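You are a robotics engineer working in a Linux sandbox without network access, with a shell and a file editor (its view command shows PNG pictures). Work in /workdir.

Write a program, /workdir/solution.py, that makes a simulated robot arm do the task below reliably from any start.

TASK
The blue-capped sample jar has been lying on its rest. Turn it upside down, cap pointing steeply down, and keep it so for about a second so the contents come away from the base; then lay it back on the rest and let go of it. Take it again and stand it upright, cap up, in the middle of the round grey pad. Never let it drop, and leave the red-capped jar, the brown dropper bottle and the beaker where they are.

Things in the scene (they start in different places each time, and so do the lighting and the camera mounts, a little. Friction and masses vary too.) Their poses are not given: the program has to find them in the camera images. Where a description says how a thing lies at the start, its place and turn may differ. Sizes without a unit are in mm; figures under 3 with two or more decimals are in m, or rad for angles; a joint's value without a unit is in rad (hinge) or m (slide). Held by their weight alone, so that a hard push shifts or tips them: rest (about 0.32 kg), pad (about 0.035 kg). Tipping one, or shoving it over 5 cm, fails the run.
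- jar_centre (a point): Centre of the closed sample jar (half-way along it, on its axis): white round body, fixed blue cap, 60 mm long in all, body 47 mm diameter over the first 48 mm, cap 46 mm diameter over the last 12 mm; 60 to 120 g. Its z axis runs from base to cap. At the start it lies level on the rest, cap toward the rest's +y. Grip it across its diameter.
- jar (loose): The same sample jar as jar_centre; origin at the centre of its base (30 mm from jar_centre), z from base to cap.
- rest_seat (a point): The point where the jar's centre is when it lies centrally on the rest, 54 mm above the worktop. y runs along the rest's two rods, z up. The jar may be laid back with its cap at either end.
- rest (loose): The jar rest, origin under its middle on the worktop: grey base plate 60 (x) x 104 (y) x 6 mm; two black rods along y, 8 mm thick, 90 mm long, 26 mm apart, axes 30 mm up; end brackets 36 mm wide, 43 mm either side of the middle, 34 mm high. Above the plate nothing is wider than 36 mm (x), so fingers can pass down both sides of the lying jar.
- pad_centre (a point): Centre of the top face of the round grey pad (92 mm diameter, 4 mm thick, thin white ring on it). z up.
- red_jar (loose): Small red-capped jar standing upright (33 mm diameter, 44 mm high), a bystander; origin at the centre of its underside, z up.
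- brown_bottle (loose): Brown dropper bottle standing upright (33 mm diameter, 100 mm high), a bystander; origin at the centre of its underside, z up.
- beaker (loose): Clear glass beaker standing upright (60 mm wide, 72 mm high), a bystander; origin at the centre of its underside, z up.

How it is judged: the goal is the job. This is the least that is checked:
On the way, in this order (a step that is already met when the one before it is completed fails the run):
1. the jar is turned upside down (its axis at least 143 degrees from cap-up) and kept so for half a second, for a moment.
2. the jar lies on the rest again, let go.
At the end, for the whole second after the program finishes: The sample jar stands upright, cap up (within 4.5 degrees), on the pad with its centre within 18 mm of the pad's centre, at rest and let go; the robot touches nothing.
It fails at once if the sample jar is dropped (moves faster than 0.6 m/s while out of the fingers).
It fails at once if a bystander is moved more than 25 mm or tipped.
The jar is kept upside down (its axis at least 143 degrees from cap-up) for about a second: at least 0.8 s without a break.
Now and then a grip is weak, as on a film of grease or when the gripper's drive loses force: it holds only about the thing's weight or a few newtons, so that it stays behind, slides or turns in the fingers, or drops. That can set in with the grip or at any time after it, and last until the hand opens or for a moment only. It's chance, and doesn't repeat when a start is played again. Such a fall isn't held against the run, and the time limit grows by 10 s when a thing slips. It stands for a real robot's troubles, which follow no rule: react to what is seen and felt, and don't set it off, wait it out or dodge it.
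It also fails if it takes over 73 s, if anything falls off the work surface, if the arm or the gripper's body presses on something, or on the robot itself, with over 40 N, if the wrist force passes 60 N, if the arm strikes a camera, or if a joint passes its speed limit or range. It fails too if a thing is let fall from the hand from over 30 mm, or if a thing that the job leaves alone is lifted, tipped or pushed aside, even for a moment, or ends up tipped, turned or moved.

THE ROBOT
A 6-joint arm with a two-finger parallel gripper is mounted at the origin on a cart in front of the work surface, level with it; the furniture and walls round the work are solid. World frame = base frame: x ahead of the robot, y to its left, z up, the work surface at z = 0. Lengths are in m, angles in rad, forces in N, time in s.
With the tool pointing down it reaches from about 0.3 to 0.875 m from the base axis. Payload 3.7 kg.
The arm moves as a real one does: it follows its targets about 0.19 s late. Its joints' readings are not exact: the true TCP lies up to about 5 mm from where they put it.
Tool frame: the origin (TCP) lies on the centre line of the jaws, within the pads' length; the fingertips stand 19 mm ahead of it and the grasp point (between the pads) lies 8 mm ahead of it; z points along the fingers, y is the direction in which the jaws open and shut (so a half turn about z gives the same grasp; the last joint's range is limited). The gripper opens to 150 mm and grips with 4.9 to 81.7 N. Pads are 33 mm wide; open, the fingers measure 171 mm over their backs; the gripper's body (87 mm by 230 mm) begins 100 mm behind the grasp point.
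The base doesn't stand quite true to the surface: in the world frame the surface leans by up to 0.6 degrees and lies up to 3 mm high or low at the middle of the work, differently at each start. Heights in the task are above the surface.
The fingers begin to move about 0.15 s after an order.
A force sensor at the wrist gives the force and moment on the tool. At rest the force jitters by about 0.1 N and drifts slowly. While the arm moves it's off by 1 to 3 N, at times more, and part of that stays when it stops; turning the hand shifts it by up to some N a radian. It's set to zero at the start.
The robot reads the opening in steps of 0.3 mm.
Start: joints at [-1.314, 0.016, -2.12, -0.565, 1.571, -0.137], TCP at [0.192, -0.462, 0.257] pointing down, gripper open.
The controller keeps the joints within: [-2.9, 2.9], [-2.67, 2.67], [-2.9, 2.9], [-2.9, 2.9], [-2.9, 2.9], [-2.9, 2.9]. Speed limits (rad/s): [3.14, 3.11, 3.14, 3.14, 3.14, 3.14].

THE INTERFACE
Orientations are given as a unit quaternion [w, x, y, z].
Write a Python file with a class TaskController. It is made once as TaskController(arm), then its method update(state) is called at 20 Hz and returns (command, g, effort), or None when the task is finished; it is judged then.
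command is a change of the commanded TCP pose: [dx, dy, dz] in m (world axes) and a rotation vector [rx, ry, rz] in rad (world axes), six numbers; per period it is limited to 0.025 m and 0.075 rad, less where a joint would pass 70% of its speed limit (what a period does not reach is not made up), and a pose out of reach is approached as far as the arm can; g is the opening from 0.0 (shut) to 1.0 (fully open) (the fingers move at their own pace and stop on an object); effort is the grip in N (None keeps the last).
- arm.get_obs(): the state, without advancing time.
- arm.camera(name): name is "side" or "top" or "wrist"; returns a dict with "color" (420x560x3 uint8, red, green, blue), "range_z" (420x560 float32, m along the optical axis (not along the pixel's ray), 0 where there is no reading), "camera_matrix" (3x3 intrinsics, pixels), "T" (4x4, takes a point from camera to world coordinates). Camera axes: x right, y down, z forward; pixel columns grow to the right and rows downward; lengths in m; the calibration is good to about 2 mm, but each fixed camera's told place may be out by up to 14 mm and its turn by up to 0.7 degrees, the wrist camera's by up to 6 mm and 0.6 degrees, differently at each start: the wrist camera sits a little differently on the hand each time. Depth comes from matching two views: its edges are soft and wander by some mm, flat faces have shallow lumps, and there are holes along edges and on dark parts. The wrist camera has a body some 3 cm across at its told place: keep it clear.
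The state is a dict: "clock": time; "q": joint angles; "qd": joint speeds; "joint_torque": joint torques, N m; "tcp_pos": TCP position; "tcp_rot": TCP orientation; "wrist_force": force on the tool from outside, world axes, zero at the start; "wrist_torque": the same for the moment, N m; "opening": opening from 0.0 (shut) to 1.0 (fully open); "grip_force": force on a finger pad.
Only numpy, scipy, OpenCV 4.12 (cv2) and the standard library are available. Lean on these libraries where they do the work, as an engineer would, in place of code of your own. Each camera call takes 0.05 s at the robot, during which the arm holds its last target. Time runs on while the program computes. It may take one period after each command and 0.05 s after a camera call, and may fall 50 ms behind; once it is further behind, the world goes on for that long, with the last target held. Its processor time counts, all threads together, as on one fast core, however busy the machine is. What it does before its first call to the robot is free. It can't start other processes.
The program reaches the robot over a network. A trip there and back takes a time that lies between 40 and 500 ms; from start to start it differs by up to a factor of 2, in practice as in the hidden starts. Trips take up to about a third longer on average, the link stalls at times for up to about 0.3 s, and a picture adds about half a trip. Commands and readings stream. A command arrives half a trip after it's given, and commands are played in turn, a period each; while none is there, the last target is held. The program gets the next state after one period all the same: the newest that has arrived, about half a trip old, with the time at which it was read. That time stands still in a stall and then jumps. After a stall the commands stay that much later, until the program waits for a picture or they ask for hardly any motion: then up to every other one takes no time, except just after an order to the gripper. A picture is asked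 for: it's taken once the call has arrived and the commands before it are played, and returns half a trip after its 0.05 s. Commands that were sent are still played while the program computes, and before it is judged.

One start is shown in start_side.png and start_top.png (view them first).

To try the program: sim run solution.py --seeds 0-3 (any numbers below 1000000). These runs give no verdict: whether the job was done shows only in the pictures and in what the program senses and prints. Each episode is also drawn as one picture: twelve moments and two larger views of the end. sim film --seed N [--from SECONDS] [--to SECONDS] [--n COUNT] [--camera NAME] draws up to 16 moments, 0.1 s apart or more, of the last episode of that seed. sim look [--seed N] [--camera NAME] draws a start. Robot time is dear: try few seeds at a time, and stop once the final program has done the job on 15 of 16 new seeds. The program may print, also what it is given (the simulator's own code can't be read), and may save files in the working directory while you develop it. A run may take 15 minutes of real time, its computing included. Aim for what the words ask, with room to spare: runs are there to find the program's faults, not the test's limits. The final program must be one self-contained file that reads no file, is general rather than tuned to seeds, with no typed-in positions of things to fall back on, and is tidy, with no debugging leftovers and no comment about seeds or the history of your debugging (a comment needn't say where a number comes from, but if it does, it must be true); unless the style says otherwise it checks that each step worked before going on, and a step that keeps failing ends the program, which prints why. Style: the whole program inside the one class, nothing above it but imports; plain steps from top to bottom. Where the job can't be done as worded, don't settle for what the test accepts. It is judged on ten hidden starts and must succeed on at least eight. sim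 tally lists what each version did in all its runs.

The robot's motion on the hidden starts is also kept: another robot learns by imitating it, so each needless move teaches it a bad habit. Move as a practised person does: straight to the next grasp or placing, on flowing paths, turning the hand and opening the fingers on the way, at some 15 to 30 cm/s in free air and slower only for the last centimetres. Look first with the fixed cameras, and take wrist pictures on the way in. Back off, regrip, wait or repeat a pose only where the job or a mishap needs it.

View /workdir/start_side.png

View /workdir/start_top.png

```bash
cd /workdir; ls -la; sim --help; sim run --help; sim film --help; sim look --help; python3 -c "import numpy, scipy, cv2; print(numpy.__version__, scipy.__version__, cv2.__version__)"; nproc; python3 -c "import matplotlib"
```

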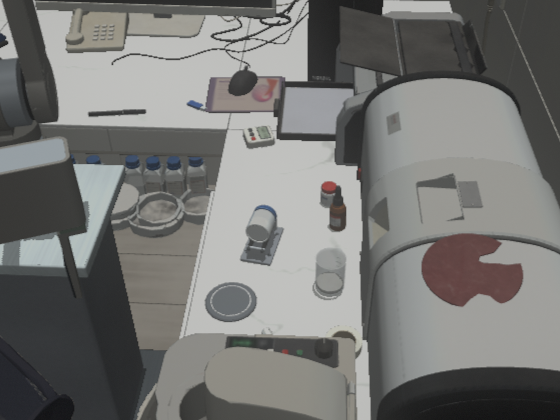

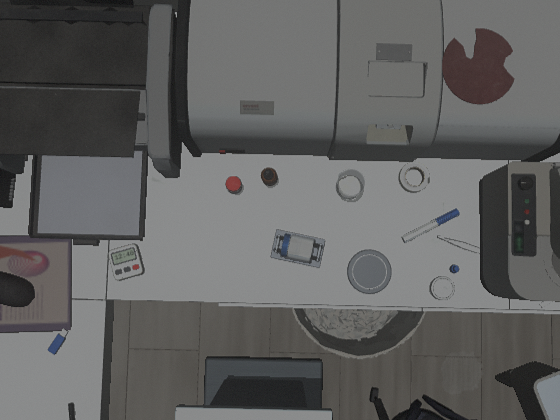

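```text
total 556
drwxr-xr-x  3 agent agent   4096 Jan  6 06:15 .
drwxr-xr-x 23 root  root    4096 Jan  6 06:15 ..
drwxr-xr-x  2 agent agent   4096 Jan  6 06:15 pics
-rw-r--r--  1 agent agent 246517 Jan  1  1970 start_side.png
-rw-r--r--  1 agent agent 303181 Jan  1  1970 start_top.png
usage: sim [-h] {run,look,film,tally} ...

positional arguments:
  {run,look,film,tally}

options:
  -h, --help            show this help message and exit
usage: sim run [-h] [--seeds SEEDS] [--film] program

positional arguments:
  program

options:
  -h, --help     show this help message and exit
  --seeds SEEDS
  --film
usage: sim film [-h] [--seed SEED] [--from START] [--to STOP] [--n N]
                [--camera CAMERA]

options:
  -h, --help       show this help message and exit
  --seed SEED
  --from START
  --to STOP
  --n N
  --camera CAMERA
usage: sim look [-h] [--seed SEED] [--camera CAMERA]

options:
  -h, --help       show this help message and exit
  --seed SEED
  --camera CAMERA
2.3.5 1.16.1 4.12.0
4
Traceback (most recent call last):
  File "<string>", line 1, in <module>
    import matplotlib
ModuleNotFoundError: No module named 'matplotlib'
```

```bash
cd /workdir; for s in 1 2 3 4 5 6; do sim look --seed $s --camera top; done; sim look --seed 1 --camera wrist; sim look --seed 1; ls pics
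```

```text
picture: /workdir/pics/look_1.png
picture: /workdir/pics/look_2.png
picture: /workdir/pics/look_3.png
picture: /workdir/pics/look_4.png
picture: /workdir/pics/look_5.png
picture: /workdir/pics/look_6.png
picture: /workdir/pics/look_7.png
picture: /workdir/pics/look_8.png
look_1.png
look_2.png
look_3.png
look_4.png
look_5.png
look_6.png
look_7.png
look_8.png
```

```bash
cd /workdir; python3 -c "
import cv2,numpy as np
im=[cv2.imread(f'pics/look_{i}.png') for i in range(1,9)]
print([i.shape for i in im])
im=[cv2.resize(i,(560,420)) for i in im]
cv2.imwrite('m.png',np.vstack([np.hstack(im[:3]),np.hstack(im[3:6]),np.hstack(im[6:]+[im[0]*0])]))"
```

View /workdir/m.png

```text
[(420, 560, 3), (420, 560, 3), (420, 560, 3), (420, 560, 3), (420, 560, 3), (420, 560, 3), (420, 560, 3), (420, 560, 3)]
```

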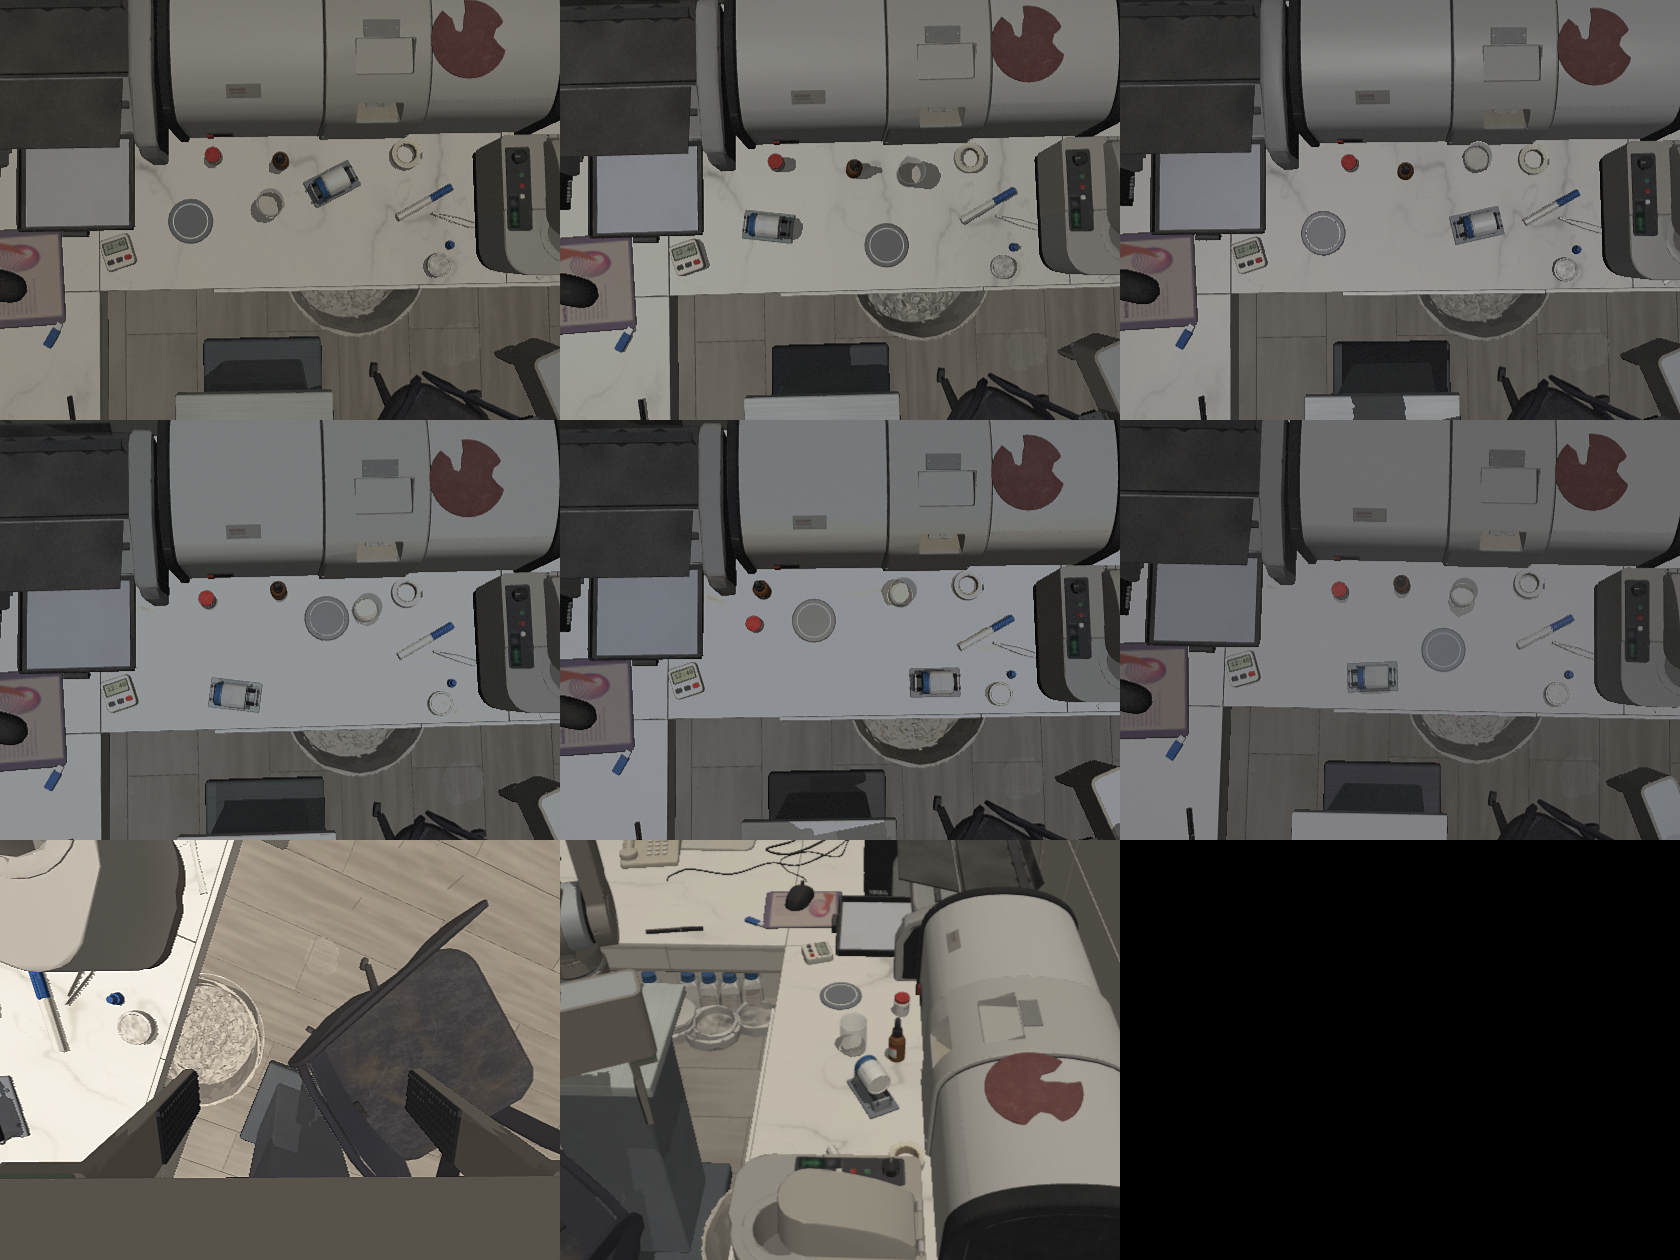

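```bash
mkdir -p /workdir/dev/data; cd /workdir; cat > dev/probe.py <<'E'
import numpy as np, pickle, time, os
class TaskController:
    def __init__(s, arm):
        s.arm=arm; s.g=s.run(); s.st=None
    def update(s,st):
        s.st=st
        return next(s.g,None)
    def run(s):
        d={}
        for n in ('top','side','wrist'):
            d[n]=s.arm.camera(n); print(n,s.arm.get_obs()['clock'])
        d['st']=s.st
        log=[]
        for c,n in (([0.004,0.012,0.004,0,0,0],25),([0,0,0,0,0,0.03],15),([0,0,0,0.03,0,0],15),([0,0.004,0,0,-0.03,0],15),([0,0,0,0,0,0],15)):
            for i in range(n):
                log.append((s.st,c))
                yield np.array(c,float),1.0,None
        d['log']=log
        d['wrist2']=s.arm.camera('wrist');d['top2']=s.arm.camera('top');d['side2']=s.arm.camera('side');d['st2']=s.arm.get_obs()
        pickle.dump(d,open('/workdir/dev/data/probe.pkl','wb'))
E
sim run dev/probe.py --seeds 1; ls pics dev/data
```

```text
seed 1: ran (6.82 s)
  peaks (forces smoothed over 0.04 s; joint_speed as a share of its limit): {'wrist_N': 1.51, 'joint_speed': 0.21}
  printed:
    top 0.15
    side 0.3667
    wrist 0.5833
seed 1 drawn, picture: /workdir/pics/film_1_1.png
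1 run
dev/data:
probe.pkl

pics:
film_1_1.png
look_1.png
look_2.png
look_3.png
look_4.png
look_5.png
look_6.png
look_7.png
look_8.png
```

View /workdir/pics/film_1_1.png

```bash
cd /workdir; cat > dev/a.py <<'E'
import pickle,numpy as np,cv2
np.set_printoptions(precision=4,suppress=True,linewidth=170)
from scipy.spatial.transform import Rotation as R
d=pickle.load(open('dev/data/probe.pkl','rb'))
for n in ('top','side','wrist'): print(n,d[n]['camera_matrix'],d[n]['T'],sep='\n')
st=d['st'];print(st)
T=np.eye(4);T[:3,:3]=R.from_quat(st['tcp_rot'],scalar_first=True).as_matrix();T[:3,3]=st['tcp_pos']
print(T);print(np.linalg.inv(T)@d['wrist']['T'])
for s,c in d['log'][::3]: print(round(s['clock'],3),s['q'],s['tcp_pos'],s['wrist_force'])
def cloud(c):
    z=c['range_z'];K=c['camera_matrix'];v,u=np.indices(z.shape)
    p=np.stack([(u-K[0,2])/K[0,0]*z,(v-K[1,2])/K[1,1]*z,z],-1)
    return p@c['T'][:3,:3].T+c['T'][:3,3]
ims=[]
for n in ('top','side','wrist2'):
    P=cloud(d[n]);h=cv2.applyColorMap(np.clip((P[...,2]+.02)/.16*255,0,255).astype('uint8'),cv2.COLORMAP_TURBO);h[d[n]['range_z']==0]=0
    ims.append(np.vstack([d[n]['color'][...,::-1],h]))
cv2.imwrite('m.png',np.hstack(ims))
P=cloud(d['top'])
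H=np.full((21,29),np.nan)
P=np.vstack([cloud(d[n])[d[n]['range_z']>0] for n in('top','side')])
print('    ',' '.join('%4d'%(y*100) for y in np.arange(.56,-.6,-.04)))
for x in np.arange(1,.2,-.02):
    r=[]
    for y in np.arange(.56,-.6,-.04):
        m=(abs(P[:,0]-x)<.01)&(abs(P[:,1]-y)<.02)
        r.append('%4d'%(np.percentile(P[m,2],98)*1000) if m.sum()>3 else '    ')
    print('%.2f'%x,' '.join(r))
E
python3 dev/a.py
```

View /workdir/m.png

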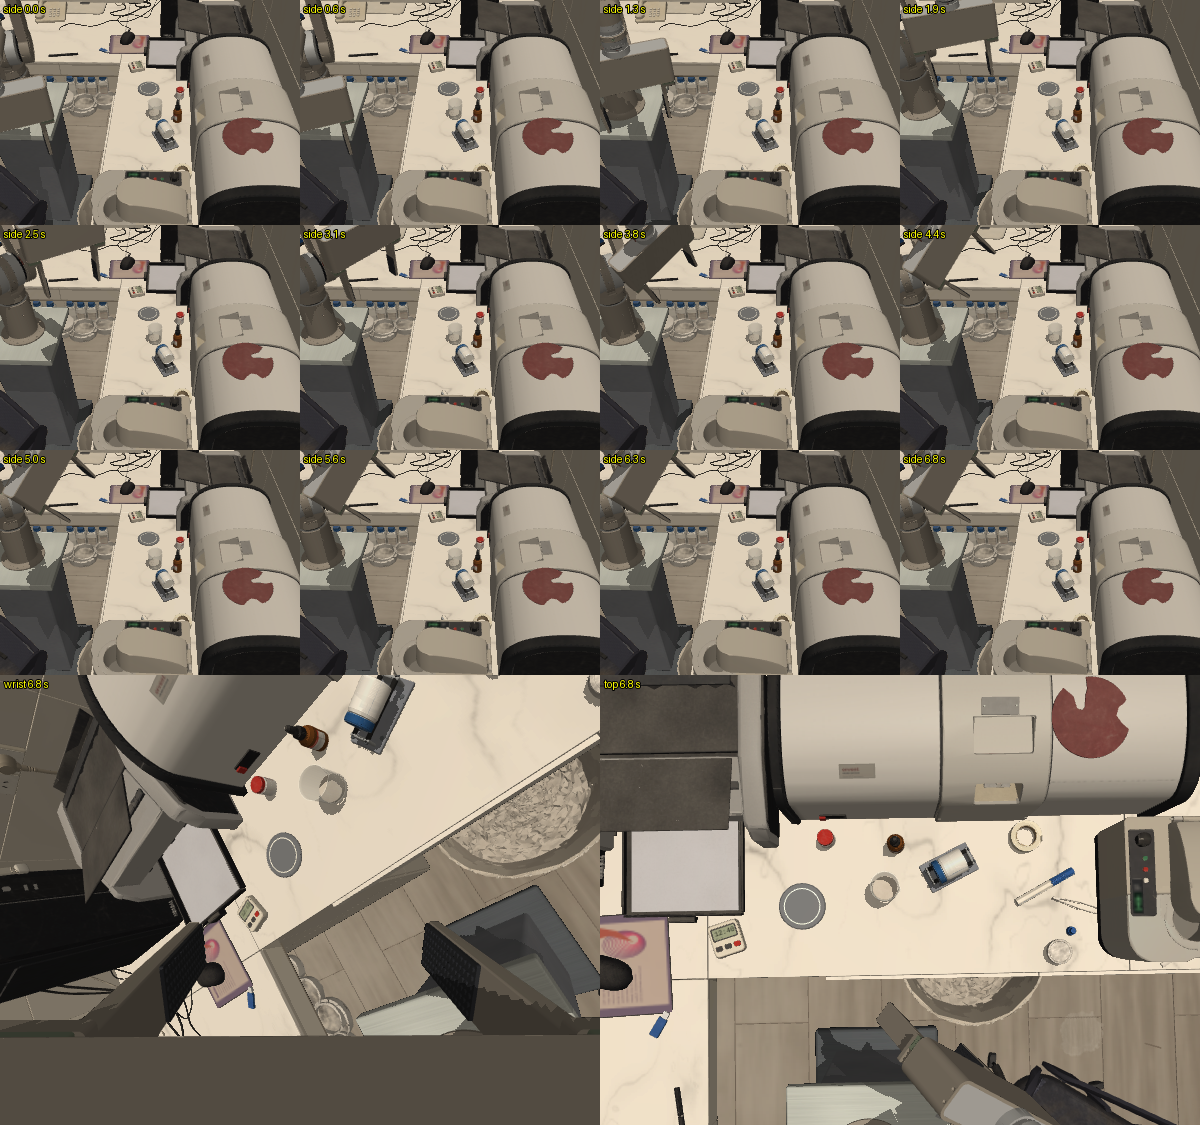

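```text
top
[[671.0065   0.     284.4284]
 [  0.     671.0065 214.7143]
 [  0.       0.       1.    ]]
[[-0.019  -0.9989  0.0418  0.4423]
 [-0.9998  0.0189 -0.0018 -0.049 ]
 [ 0.001  -0.0418 -0.9991  1.3676]
 [ 0.      0.      0.      1.    ]]
side
[[690.0524   0.     282.9318]
 [  0.     690.0524 201.7445]
 [  0.       0.       1.    ]]
[[ 0.9993  0.0079 -0.0376  0.568 ]
 [ 0.0328 -0.6858  0.7271 -1.0443]
 [-0.0201 -0.7278 -0.6855  0.9503]
 [ 0.      0.      0.      1.    ]]
wrist
[[302.4019   0.     289.2358]
 [  0.     302.4019 207.5598]
 [  0.       0.       1.    ]]
[[-0.9235 -0.3707 -0.0984  0.2368]
 [-0.3836  0.8926  0.2369 -0.5333]
 [ 0.      0.2566 -0.9665  0.4438]
 [ 0.      0.      0.      1.    ]]
{'clock': 0.0, 'q': array([-1.3138,  0.0164, -2.1205, -0.5643,  1.5708, -0.1368]), 'qd': array([-0.0001, -0.    , -0.0005,  0.0005,  0.0005,  0.0005]), 'joint_torque': array([  0.1555, -17.1573,  16.7885,  -4.7751,   0.0224,   0.0176]), 'tcp_pos': array([ 0.1917, -0.4612,  0.2568]), 'tcp_rot': array([-0.0006,  0.8318, -0.5551, -0.0007]), 'wrist_force': array([0., 0., 0.]), 'wrist_torque': array([0.0084, 0.0056, 0.0032]), 'grip_force': 0.0, 'opening': 0.9993599999999999}
[[ 0.3837 -0.9235 -0.0005  0.1917]
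 [-0.9235 -0.3837  0.0017 -0.4612]
 [-0.0018 -0.0002 -1.      0.2568]
 [ 0.      0.      0.      1.    ]]
[[-0.0001 -0.967  -0.2549  0.0835]
 [ 1.     -0.0002  0.0002 -0.014 ]
 [-0.0003 -0.2549  0.967  -0.1872]
 [ 0.      0.      0.      1.    ]]
0.0 [-1.3138  0.0164 -2.1205 -0.5643  1.5708 -0.1368] [ 0.1917 -0.4612  0.2568] [0. 0. 0.]
0.725 [-1.3138  0.0164 -2.1205 -0.5643  1.5708 -0.1368] [ 0.1917 -0.4612  0.2568] [ 0.0007 -0.0473 -0.2114]
0.867 [-1.3046 -0.0018 -2.1296 -0.5535  1.5708 -0.1252] [ 0.1943 -0.4532  0.259 ] [-0.714  -1.0488 -1.1533]
1.025 [-1.2665 -0.074  -2.1609 -0.5135  1.5708 -0.0878] [ 0.2046 -0.4236  0.2695] [-0.6191 -0.5303 -0.0685]
1.183 [-1.2142 -0.1612 -2.1897 -0.4571  1.5708 -0.0362] [ 0.2171 -0.3875  0.2825] [-1.1729 -0.1533 -0.6138]
1.3 [-1.17   -0.2249 -2.205  -0.4091  1.5708  0.0078] [ 0.2265 -0.3598  0.2919] [-0.4906  0.0823  1.5884]
1.467 [-1.0987 -0.3112 -2.2166 -0.3348  1.5708  0.0792] [ 0.24   -0.32    0.3052] [ 0.5217  0.9558 -1.0833]
1.633 [-1.0182 -0.3875 -2.2176 -0.2593  1.5708  0.1591] [ 0.253  -0.2804  0.3179] [-0.5336  1.4481 -0.7954]
1.775 [-0.9492 -0.438  -2.2111 -0.2011  1.5708  0.2288] [ 0.2629 -0.2498  0.3273] [-0.9689  0.3036 -0.3608]
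1.925 [-0.8619 -0.485  -2.1954 -0.1385  1.5708  0.3164] [ 0.2746 -0.2153  0.3388] [ 0.9282 -0.0833  0.4821]
2.075 [-0.7678 -0.5204 -2.1738 -0.083   1.5708  0.4035] [ 0.2861 -0.1813  0.3506] [1.3885 1.6829 0.2097]
2.225 [-0.7235 -0.534  -2.1628 -0.0594  1.5708  0.3926] [ 0.2908 -0.1658  0.356 ] [1.6977 1.4082 0.0822]
2.375 [-0.7149 -0.5357 -2.1606 -0.053   1.5708  0.324 ] [ 0.2913 -0.1625  0.3563] [0.4282 0.7628 0.3126]
2.525 [-0.7133 -0.536  -2.1602 -0.0516  1.5708  0.239 ] [ 0.2913 -0.1619  0.3564] [0.1636 1.0137 0.4184]
2.675 [-0.7131 -0.5361 -2.16   -0.0512  1.5708  0.1502] [ 0.2913 -0.1618  0.3564] [0.8976 0.5295 0.4607]
2.825 [-0.7144 -0.5358 -2.158  -0.0468  1.5742  0.0625] [ 0.2912 -0.1611  0.3564] [0.7184 1.1729 0.2165]
2.983 [-0.7447 -0.517  -2.1271  0.0023  1.6149 -0.0094] [ 0.2913 -0.1603  0.3569] [ 0.3047  1.0094 -0.1266]
3.125 [-0.7865 -0.4844 -2.0833  0.07    1.6659 -0.0634] [ 0.2914 -0.1608  0.357 ] [0.875  0.4762 0.1874]
3.283 [-0.8327 -0.441  -2.0301  0.1541  1.7226 -0.1201] [ 0.2913 -0.161   0.357 ] [ 1.1298  0.8033 -0.6112]
3.425 [-0.8705 -0.3978 -1.9811  0.2321  1.7691 -0.1696] [ 0.2913 -0.161   0.357 ] [ 1.5028  0.7936 -0.2269]
3.575 [-0.9063 -0.3524 -1.9334  0.3092  1.8145 -0.2213] [ 0.2918 -0.161   0.3571] [ 1.2287 -0.5098 -1.2033]
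3.725 [-0.9359 -0.3656 -1.9464  0.3251  1.8672 -0.2724] [ 0.2922 -0.1547  0.3568] [ 1.7471  0.2634 -1.4903]
3.875 [-0.9637 -0.4236 -1.9982  0.3102  1.9262 -0.3248] [ 0.2915 -0.1428  0.3568] [ 0.1834  0.4405 -1.2007]
4.033 [-0.9954 -0.4936 -2.0584  0.2914  1.992  -0.3826] [ 0.2913 -0.1301  0.357 ] [ 0.2272  1.1658 -0.7882]
4.183 [-1.0285 -0.5611 -2.1134  0.2825  2.0565 -0.4411] [ 0.2912 -0.118   0.357 ] [ 0.0651 -0.0709  0.0494]
4.333 [-1.0625 -0.6252 -2.1617  0.2824  2.1176 -0.4991] [ 0.2912 -0.1072  0.3572] [-0.5398  0.3508  0.5781]
4.483 [-1.0776 -0.6522 -2.1804  0.2847  2.1437 -0.524 ] [ 0.2915 -0.103   0.3576] [-0.1584  0.2812  0.1741]
4.6 [-1.0802 -0.6555 -2.1835  0.2853  2.1499 -0.5298] [ 0.2919 -0.1023  0.3576] [0.2767 0.0286 0.1211]
4.775 [-1.0813 -0.657  -2.1853  0.2856  2.1525 -0.5322] [ 0.292  -0.1019  0.3574] [-0.0362  0.2243  0.2447]
       56   52   48   43   39   35   31   27   23   19   15   11    7    3    0   -4   -8  -12  -16  -20  -24  -28  -32  -36  -40  -44  -48  -52  -56  -60
1.00            156                                     341  361  380  382  323  299  256                                                                 
0.98  133  158  170  194  213  235  257  275  294  316  323  345  375  371  344  296  261  225  194  197                                                  
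0.96                 157  167                      182  201  206  205  201  198  200  201  208  215  219  219                                             
0.94                 194  194  196  197  193            220  220  219  221  219  218  219  223  232  231  232  231  230                                   
0.92                 201  203  200  201  202  199       229  232  230  231  230  228  229  233  240  240  240  240  239  229  231                         
0.90                 195  196  194  192  189  200  216  234  240  240  239  237  238  236  242  250  247  246  248  245  236  237  236  237       135     
0.88                 207  206  205  206  204  206  207  236  243  245  245  244  244  244  244  251  250  250  252  251  241  244  241  245  245  245  213
0.86                 206  207  205  205  202  204  208  261  255  251  255  251  250  252  250  251  251  252  253  253  248  251  246  247  247  251  241
0.84                 204  207  206  203  201  202  208  262  260  255  255  254  254  254  259  262  260  262  262  256  255  254  249  251  249  252  231
0.82                 203  206  206  203  202  202  206  264  263  256  255  256  256  255  262  263  262  261  263  258  255  254  252  251  250  253  237
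0.80                 203  205  205  203  202  202  208  262  258  255  256  257  257  256  261  262  263  263  262  258  256  254  251  252  251  254  243
0.78                 205  202  204  202  202  205  209  261  258  256  255  254  255  255  259  262  260  259  260  258  254  253  252  252  250  254  158
0.76                 205  201  204  202  202  204  209  260  255  254  255  253  252  253  255  261  248  240  257  257  253  251  248  249  247  248  154
0.74                 206  207  209  203  209  212  209  254  250  249  250  252  249  247  254  256  245  241  252  254  253  250  245  246  242  242     
0.72                 216  218  219  215  217  216  205  248  245  246  246  244  241  241  249  251  245  245  250  251  251  245  239  237  237  234  163
0.70                 223  224  225  224  222  220  195  238  236  237  239  239  232  232  240  243  242  243  241  235  231  230  232  226  228  226  151
0.68                 231  227  230  227  226  224  187  219  216  221  220  223  217  217  225  229  226  224  225  221  216  214  217  213  213  211     
0.66             60  233  233  232  229  230  230  180  198  197  196  197  195  189  195  206  205  175  172  202  187  195  186  178  183  195  180   35
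0.64        58   77  236  238  235  237  235  234  174  151   30   35   24    5   12    5    1    9    9  152  109   16    0    0  161  182  193  196  193
0.62       138  168  240  240  235  238  237  238  157   95   36   45    7    7   72   50    2    4    6    0   12   25    0   -1  186  190  212  220  217
0.60       157  157   43   43   44   43   41   37   98    5    7   35    4    5   80   33    0   46   53   -1   11   28    1    0  193  201  225  233  234
0.58       155   72   44   42   42   42   42   33    7    1    3    2    1    3   33    5   47   71   66    2    0   23   67  115  201  202  236  241  240
0.56       143   53   44   42   42   43   44   34    4    3    4    2   10   42   47   35   74   77   64    3    1   22   43   12  190  195  241  248  249
0.54   94   79   41   40   42   44   43   43   38    5    6    7    5   12   55   52   48   71   72   16    5    1   18   12    8  190  201  250  254  254
0.52    1    6   41   46   43   44   41   43   43    8   10    9    5   14   53   48   43   13    2    2    5    4   26   10    1  192  202  255  259  257
0.50   -3    9   43   49   46   42   42   41   42    6   11   11    6   10   23   26    3    0    4    0    4   17   30    3    2  191  204  254  259  257
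0.48   -5    9   41   45   44   51   42   41   39    4   10   11    6    4    4    2    2    3    6    0    2    5   22    0    3  192  202  250  259  259
0.46   -1   13    8   16   40   48   29   25   13    7    9    8    4    5    5    3    3    2    5    1    1    4    6    1    4  193  193  225  258  258
0.44   -3   15    8   11    7    4   21   26   18    7    8    5    3    5    8    5    3    2    6    5    2    2   22   11   13  191  191  196  192  186
0.42    6   13   11   12    8    6   22   26   21    5    6    6    5    5    6    3    4    2    6    6    2    1   22    8    6  191  191  191  190  190
0.40   14   30   24   10    7    7   19   22   11    4    4    5    5    7    5    3    4    2    4    4    1    0   15   24   10  188  192  190  187  189
0.38   18   45   41   11    7    8   12    7    7    5    7    5    3    7    6    3    6    3    3    4    1    0   11   22    8  144  189  188  173     
0.36    7   45   41   10   10   11    9    5    7    2    4    4    3    4    6    2    4    3    7    6    2    1    5    7    0   49   92   30   32   12
0.34    1   40   30    8    8    8    2  -88            -71            -83  -50  -52  -12   -6  -13   -9  -18  -24  -23  -42   10   27  -34       -22  -21
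0.32   -2   15   11   10    9    8    3           -390      -186 -146 -340      -248 -235                -182 -262 -143  -61  -55 -259      -291          
0.30   -1   11   10   12   11    8    1      -318 -255 -225      -524                -403 -447 -454 -469 -484 -168 -135 -370  457  459 -468 -570      -617
0.28   -1   12    9   14   17    9    1 -336 -315 -741 -732 -732 -713 -732 -740 -751 -401 -428 -476 -489 -253 -218 -434  436  461  459  452 -697 -737 -736
0.26    0   10    8   18   21    7    3 -598 -763 -762 -762 -762 -757 -759 -767 -749      -396 -393 -323 -349 -504 -374  436  462  459  456  160 -756 -758
0.24    0   10    6   11   11    9    4 -762 -763 -761 -763 -762 -760 -759 -766 -763 -736 -393 -363 -359 -404  227 -379  245  461  460  457 -768   54 -127
0.22   -1   13    9    7    9    8    2 -767 -764 -761 -759 -763 -759 -762 -768 -762 -528      -372 -370 -375 -391  205  234  461  460  456 -768 -763 -112
```

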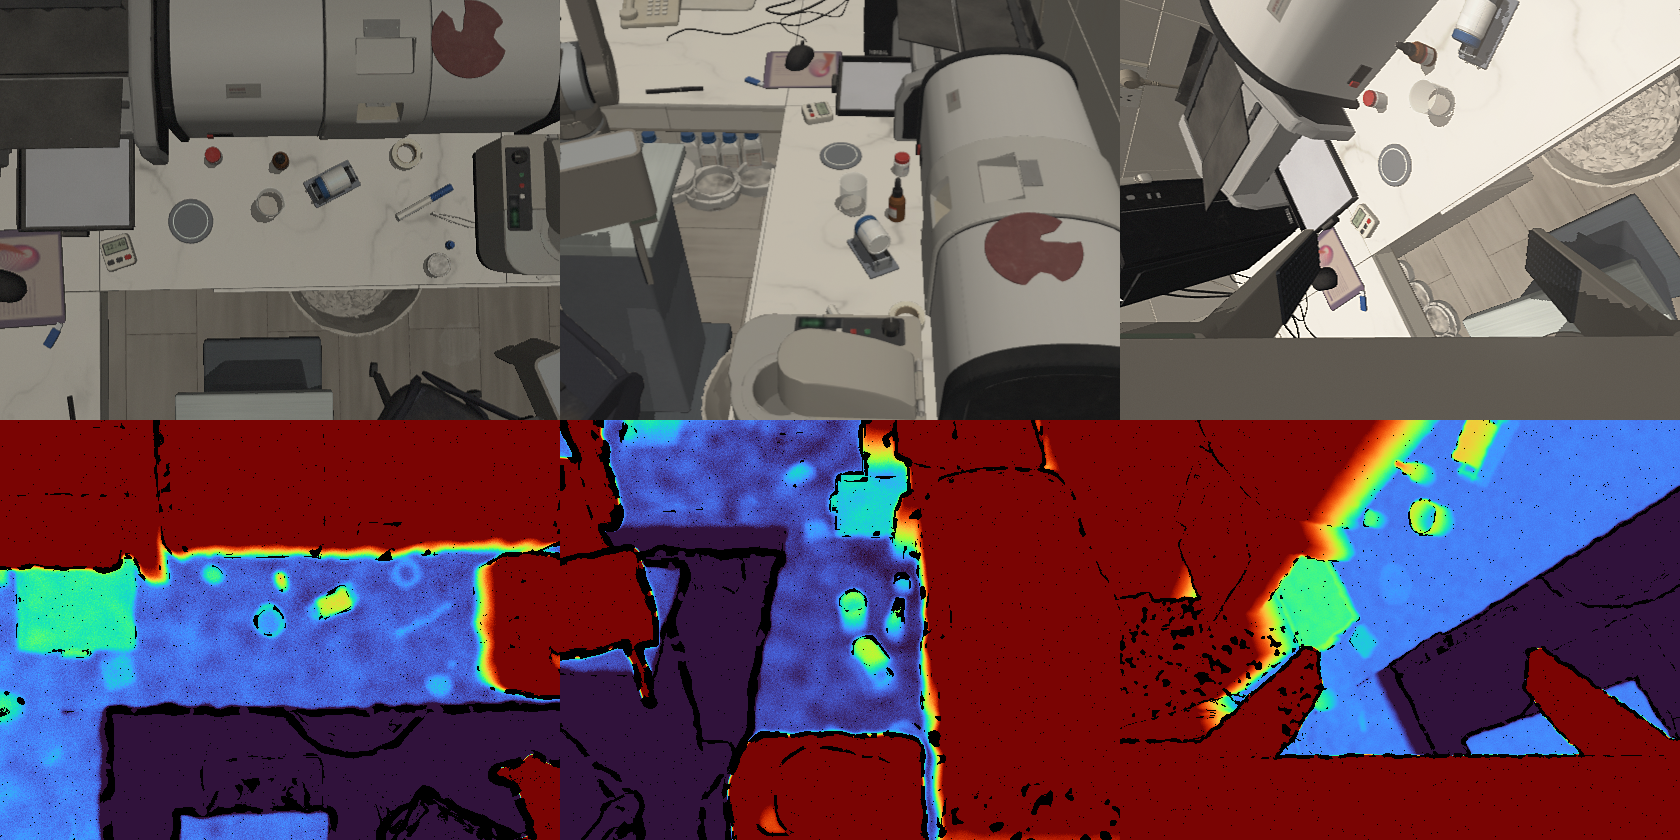

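```bash
cd /workdir; cat > dev/k.py <<'E'
import pickle,numpy as np,itertools
np.set_printoptions(precision=5,suppress=True,linewidth=170)
from scipy.spatial.transform import Rotation as R
d=pickle.load(open('dev/data/probe.pkl','rb'))
Q=np.array([s['q'] for s,c in d['log']]);P=np.array([s['tcp_pos'] for s,c in d['log']]);RR=R.from_quat([s['tcp_rot'] for s,c in d['log']],scalar_first=True)
rz=lambda a:R.from_euler('z',a);ry=lambda a:R.from_euler('y',a)
best=[]
for s2,s5,s6,o5,o6,o2 in itertools.product((1,-1),(1,-1),(1,-1),range(4),range(4),range(4)):
    Rm=rz(Q[:,0])*ry(s2*(Q[:,1]-Q[:,2]+Q[:,3])+o2*np.pi/2)*rz(s5*Q[:,4]+o5*np.pi/2)*R.from_euler('x',np.pi/2)*rz(s6*Q[:,5]+o6*np.pi/2)
    best.append(((Rm.inv()*RR).magnitude().max(),s2,s5,s6,o5,o6,o2))
best.sort();print(best[:4])
_,s2,s5,s6,o5,o6,o2=best[0]
cols=[np.tile([0,0,1.],(len(Q),1)),rz(Q[:,0]).apply([0,1,0])]
for a in (Q[:,1],Q[:,1]-Q[:,2],Q[:,1]-Q[:,2]+Q[:,3]): cols.append((rz(Q[:,0])*ry(s2*a)).apply([0,0,1]))
cols.append(RR.apply([0,0,1]))
A=np.stack(cols,-1).reshape(-1,len(cols));x=np.linalg.lstsq(A,P.ravel(),rcond=None)[0];print(x,abs(A@x-P.ravel()).max())
E
python3 dev/k.py
```

```text
[(np.float64(7.598029416207942e-16), 1, 1, 1, 0, 1, 0), (np.float64(9.890351814005956e-16), 1, -1, 1, 0, 3, 2), (np.float64(0.6709387582350946), -1, -1, 1, 0, 3, 0), (np.float64(0.670938758235095), -1, 1, 1, 0, 1, 2)]
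[0.27463 0.06821 0.41561 0.32682 0.2126  0.25776] 2.7200464103316335e-15
```

```bash
cd /workdir; cat > dev/snap.py <<'E'
import numpy as np, pickle
class TaskController:
    def __init__(s, arm): s.arm=arm
    def update(s,st):
        d={n:s.arm.camera(n) for n in ('top','side','wrist')}; d['st']=st
        name='snap_%d'%(int(d['top']['color'].sum())%100000)
        print(name, s.arm.get_obs()['clock'])
        pickle.dump(d,open('/workdir/dev/data/%s.pkl'%name,'wb'))
E
time sim run dev/snap.py --seeds 0-15 | grep snap_
```

```text
    snap_27736 0.5333
    snap_30328 0.5833
    snap_89110 0.525
    snap_75507 0.5917
    snap_7401 0.5083
    snap_98673 0.6333
    snap_66804 0.575
    snap_17174 0.5417
    snap_22083 0.4667
    snap_98358 0.4333
    snap_11758 0.5833
    snap_36825 0.6167
    snap_44372 0.4333
    snap_36850 0.4417
    snap_39661 0.4
    snap_80142 0.5167

real	0m36.571s
user	0m0.042s
sys	0m0.005s
```

```bash
cd /workdir; cat > dev/u.py <<'E'
import pickle,numpy as np,cv2
np.set_printoptions(precision=4,suppress=True,linewidth=200)
from scipy.spatial.transform import Rotation as R
names=[27736,30328,89110,75507,7401,98673,66804,17174,22083,98358,11758,36825,44372,36850,39661,80142]
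def snap(i): return pickle.load(open(f'/workdir/dev/data/snap_{names[i]}.pkl','rb'))
def cloud(c):
    z=c['range_z'];K=c['camera_matrix'];v,u=np.indices(z.shape)
    p=np.stack([(u-K[0,2])/K[0,0]*z,(v-K[1,2])/K[1,1]*z,z],-1)
    return p@c['T'][:3,:3].T+c['T'][:3,3]
def pose(st):
    T=np.eye(4);T[:3,:3]=R.from_quat(st['tcp_rot'],scalar_first=True).as_matrix();T[:3,3]=st['tcp_pos'];return T
def grid(ims,n):
    ims=ims+[ims[0]*0]*(-len(ims)%n)
    return np.vstack([np.hstack(ims[i:i+n]) for i in range(0,len(ims),n)])
E
cat > dev/b.py <<'E'
from u import *
a=[];b=[];w=[]
for i in range(16):
    d=snap(i);c=d['top'];P=cloud(c)
    h=cv2.applyColorMap(np.clip((P[...,2]+.02)/.13*255,0,255).astype('uint8'),cv2.COLORMAP_TURBO);h[c['range_z']==0]=0
    f=lambda x:cv2.resize(x[120:310,140:440],None,fx=1.6,fy=1.6,interpolation=cv2.INTER_CUBIC)
    a.append(f(cv2.convertScaleAbs(c['color'][...,::-1],alpha=1.4)));b.append(f(h))
    print(c['T'][:3,3],(np.linalg.inv(pose(d['st']))@d['wrist']['T'])[:3,3],d['wrist']['camera_matrix'][[0,0,1],[0,2,2]])
    if i<4:
        c=d['wrist'];z=cv2.applyColorMap(np.clip((c['range_z']-.1)/.15*255,0,255).astype('uint8'),cv2.COLORMAP_TURBO);z[c['range_z']==0]=0
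        w+=[cv2.resize(x[200:360,80:500],None,fx=2,fy=2,interpolation=cv2.INTER_NEAREST) for x in (c['color'][...,::-1],z)]
cv2.imwrite('/workdir/m.png',grid(a,4));cv2.imwrite('/workdir/m2.png',grid(b,4));cv2.imwrite('/workdir/m3.png',grid(w,2))
E
python3 dev/b.py
```

View /workdir/m.png

View /workdir/m2.png

View /workdir/m3.png

```text
[ 0.4413 -0.0498  1.3806] [ 0.0835 -0.014  -0.1873] [302.4019 289.2358 207.5598]
[ 0.4423 -0.049   1.3676] [ 0.0835 -0.014  -0.1872] [302.4019 289.2358 207.5598]
[ 0.4218 -0.0709  1.404 ] [ 0.0835 -0.014  -0.1873] [302.4019 289.2358 207.5598]
[ 0.4247 -0.0651  1.3948] [ 0.0835 -0.014  -0.1872] [302.4019 289.2358 207.5598]
[ 0.4428 -0.0503  1.3636] [ 0.0835 -0.014  -0.1872] [302.4019 289.2358 207.5598]
[ 0.412  -0.0659  1.3916] [ 0.0835 -0.014  -0.1872] [302.4019 289.2358 207.5598]
[ 0.426  -0.0731  1.4022] [ 0.0835 -0.014  -0.1873] [302.4019 289.2358 207.5598]
[ 0.4239 -0.0562  1.3668] [ 0.0835 -0.014  -0.1872] [302.4019 289.2358 207.5598]
[ 0.4153 -0.0502  1.3923] [ 0.0835 -0.014  -0.1874] [302.4019 289.2358 207.5598]
[ 0.4238 -0.0493  1.3948] [ 0.0835 -0.014  -0.1872] [302.4019 289.2358 207.5598]
[ 0.4345 -0.0678  1.4012] [ 0.0835 -0.014  -0.1872] [302.4019 289.2358 207.5598]
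[ 0.403  -0.0511  1.3651] [ 0.0835 -0.014  -0.1872] [302.4019 289.2358 207.5598]
[ 0.4029 -0.054   1.3978] [ 0.0835 -0.014  -0.1873] [302.4019 289.2358 207.5598]
[ 0.4434 -0.069   1.3808] [ 0.0835 -0.014  -0.1873] [302.4019 289.2358 207.5598]
[ 0.404  -0.046   1.3685] [ 0.0835 -0.014  -0.1872] [302.4019 289.2358 207.5598]
[ 0.4172 -0.0811  1.3675] [ 0.0835 -0.014  -0.1872] [302.4019 289.2358 207.5598]
```

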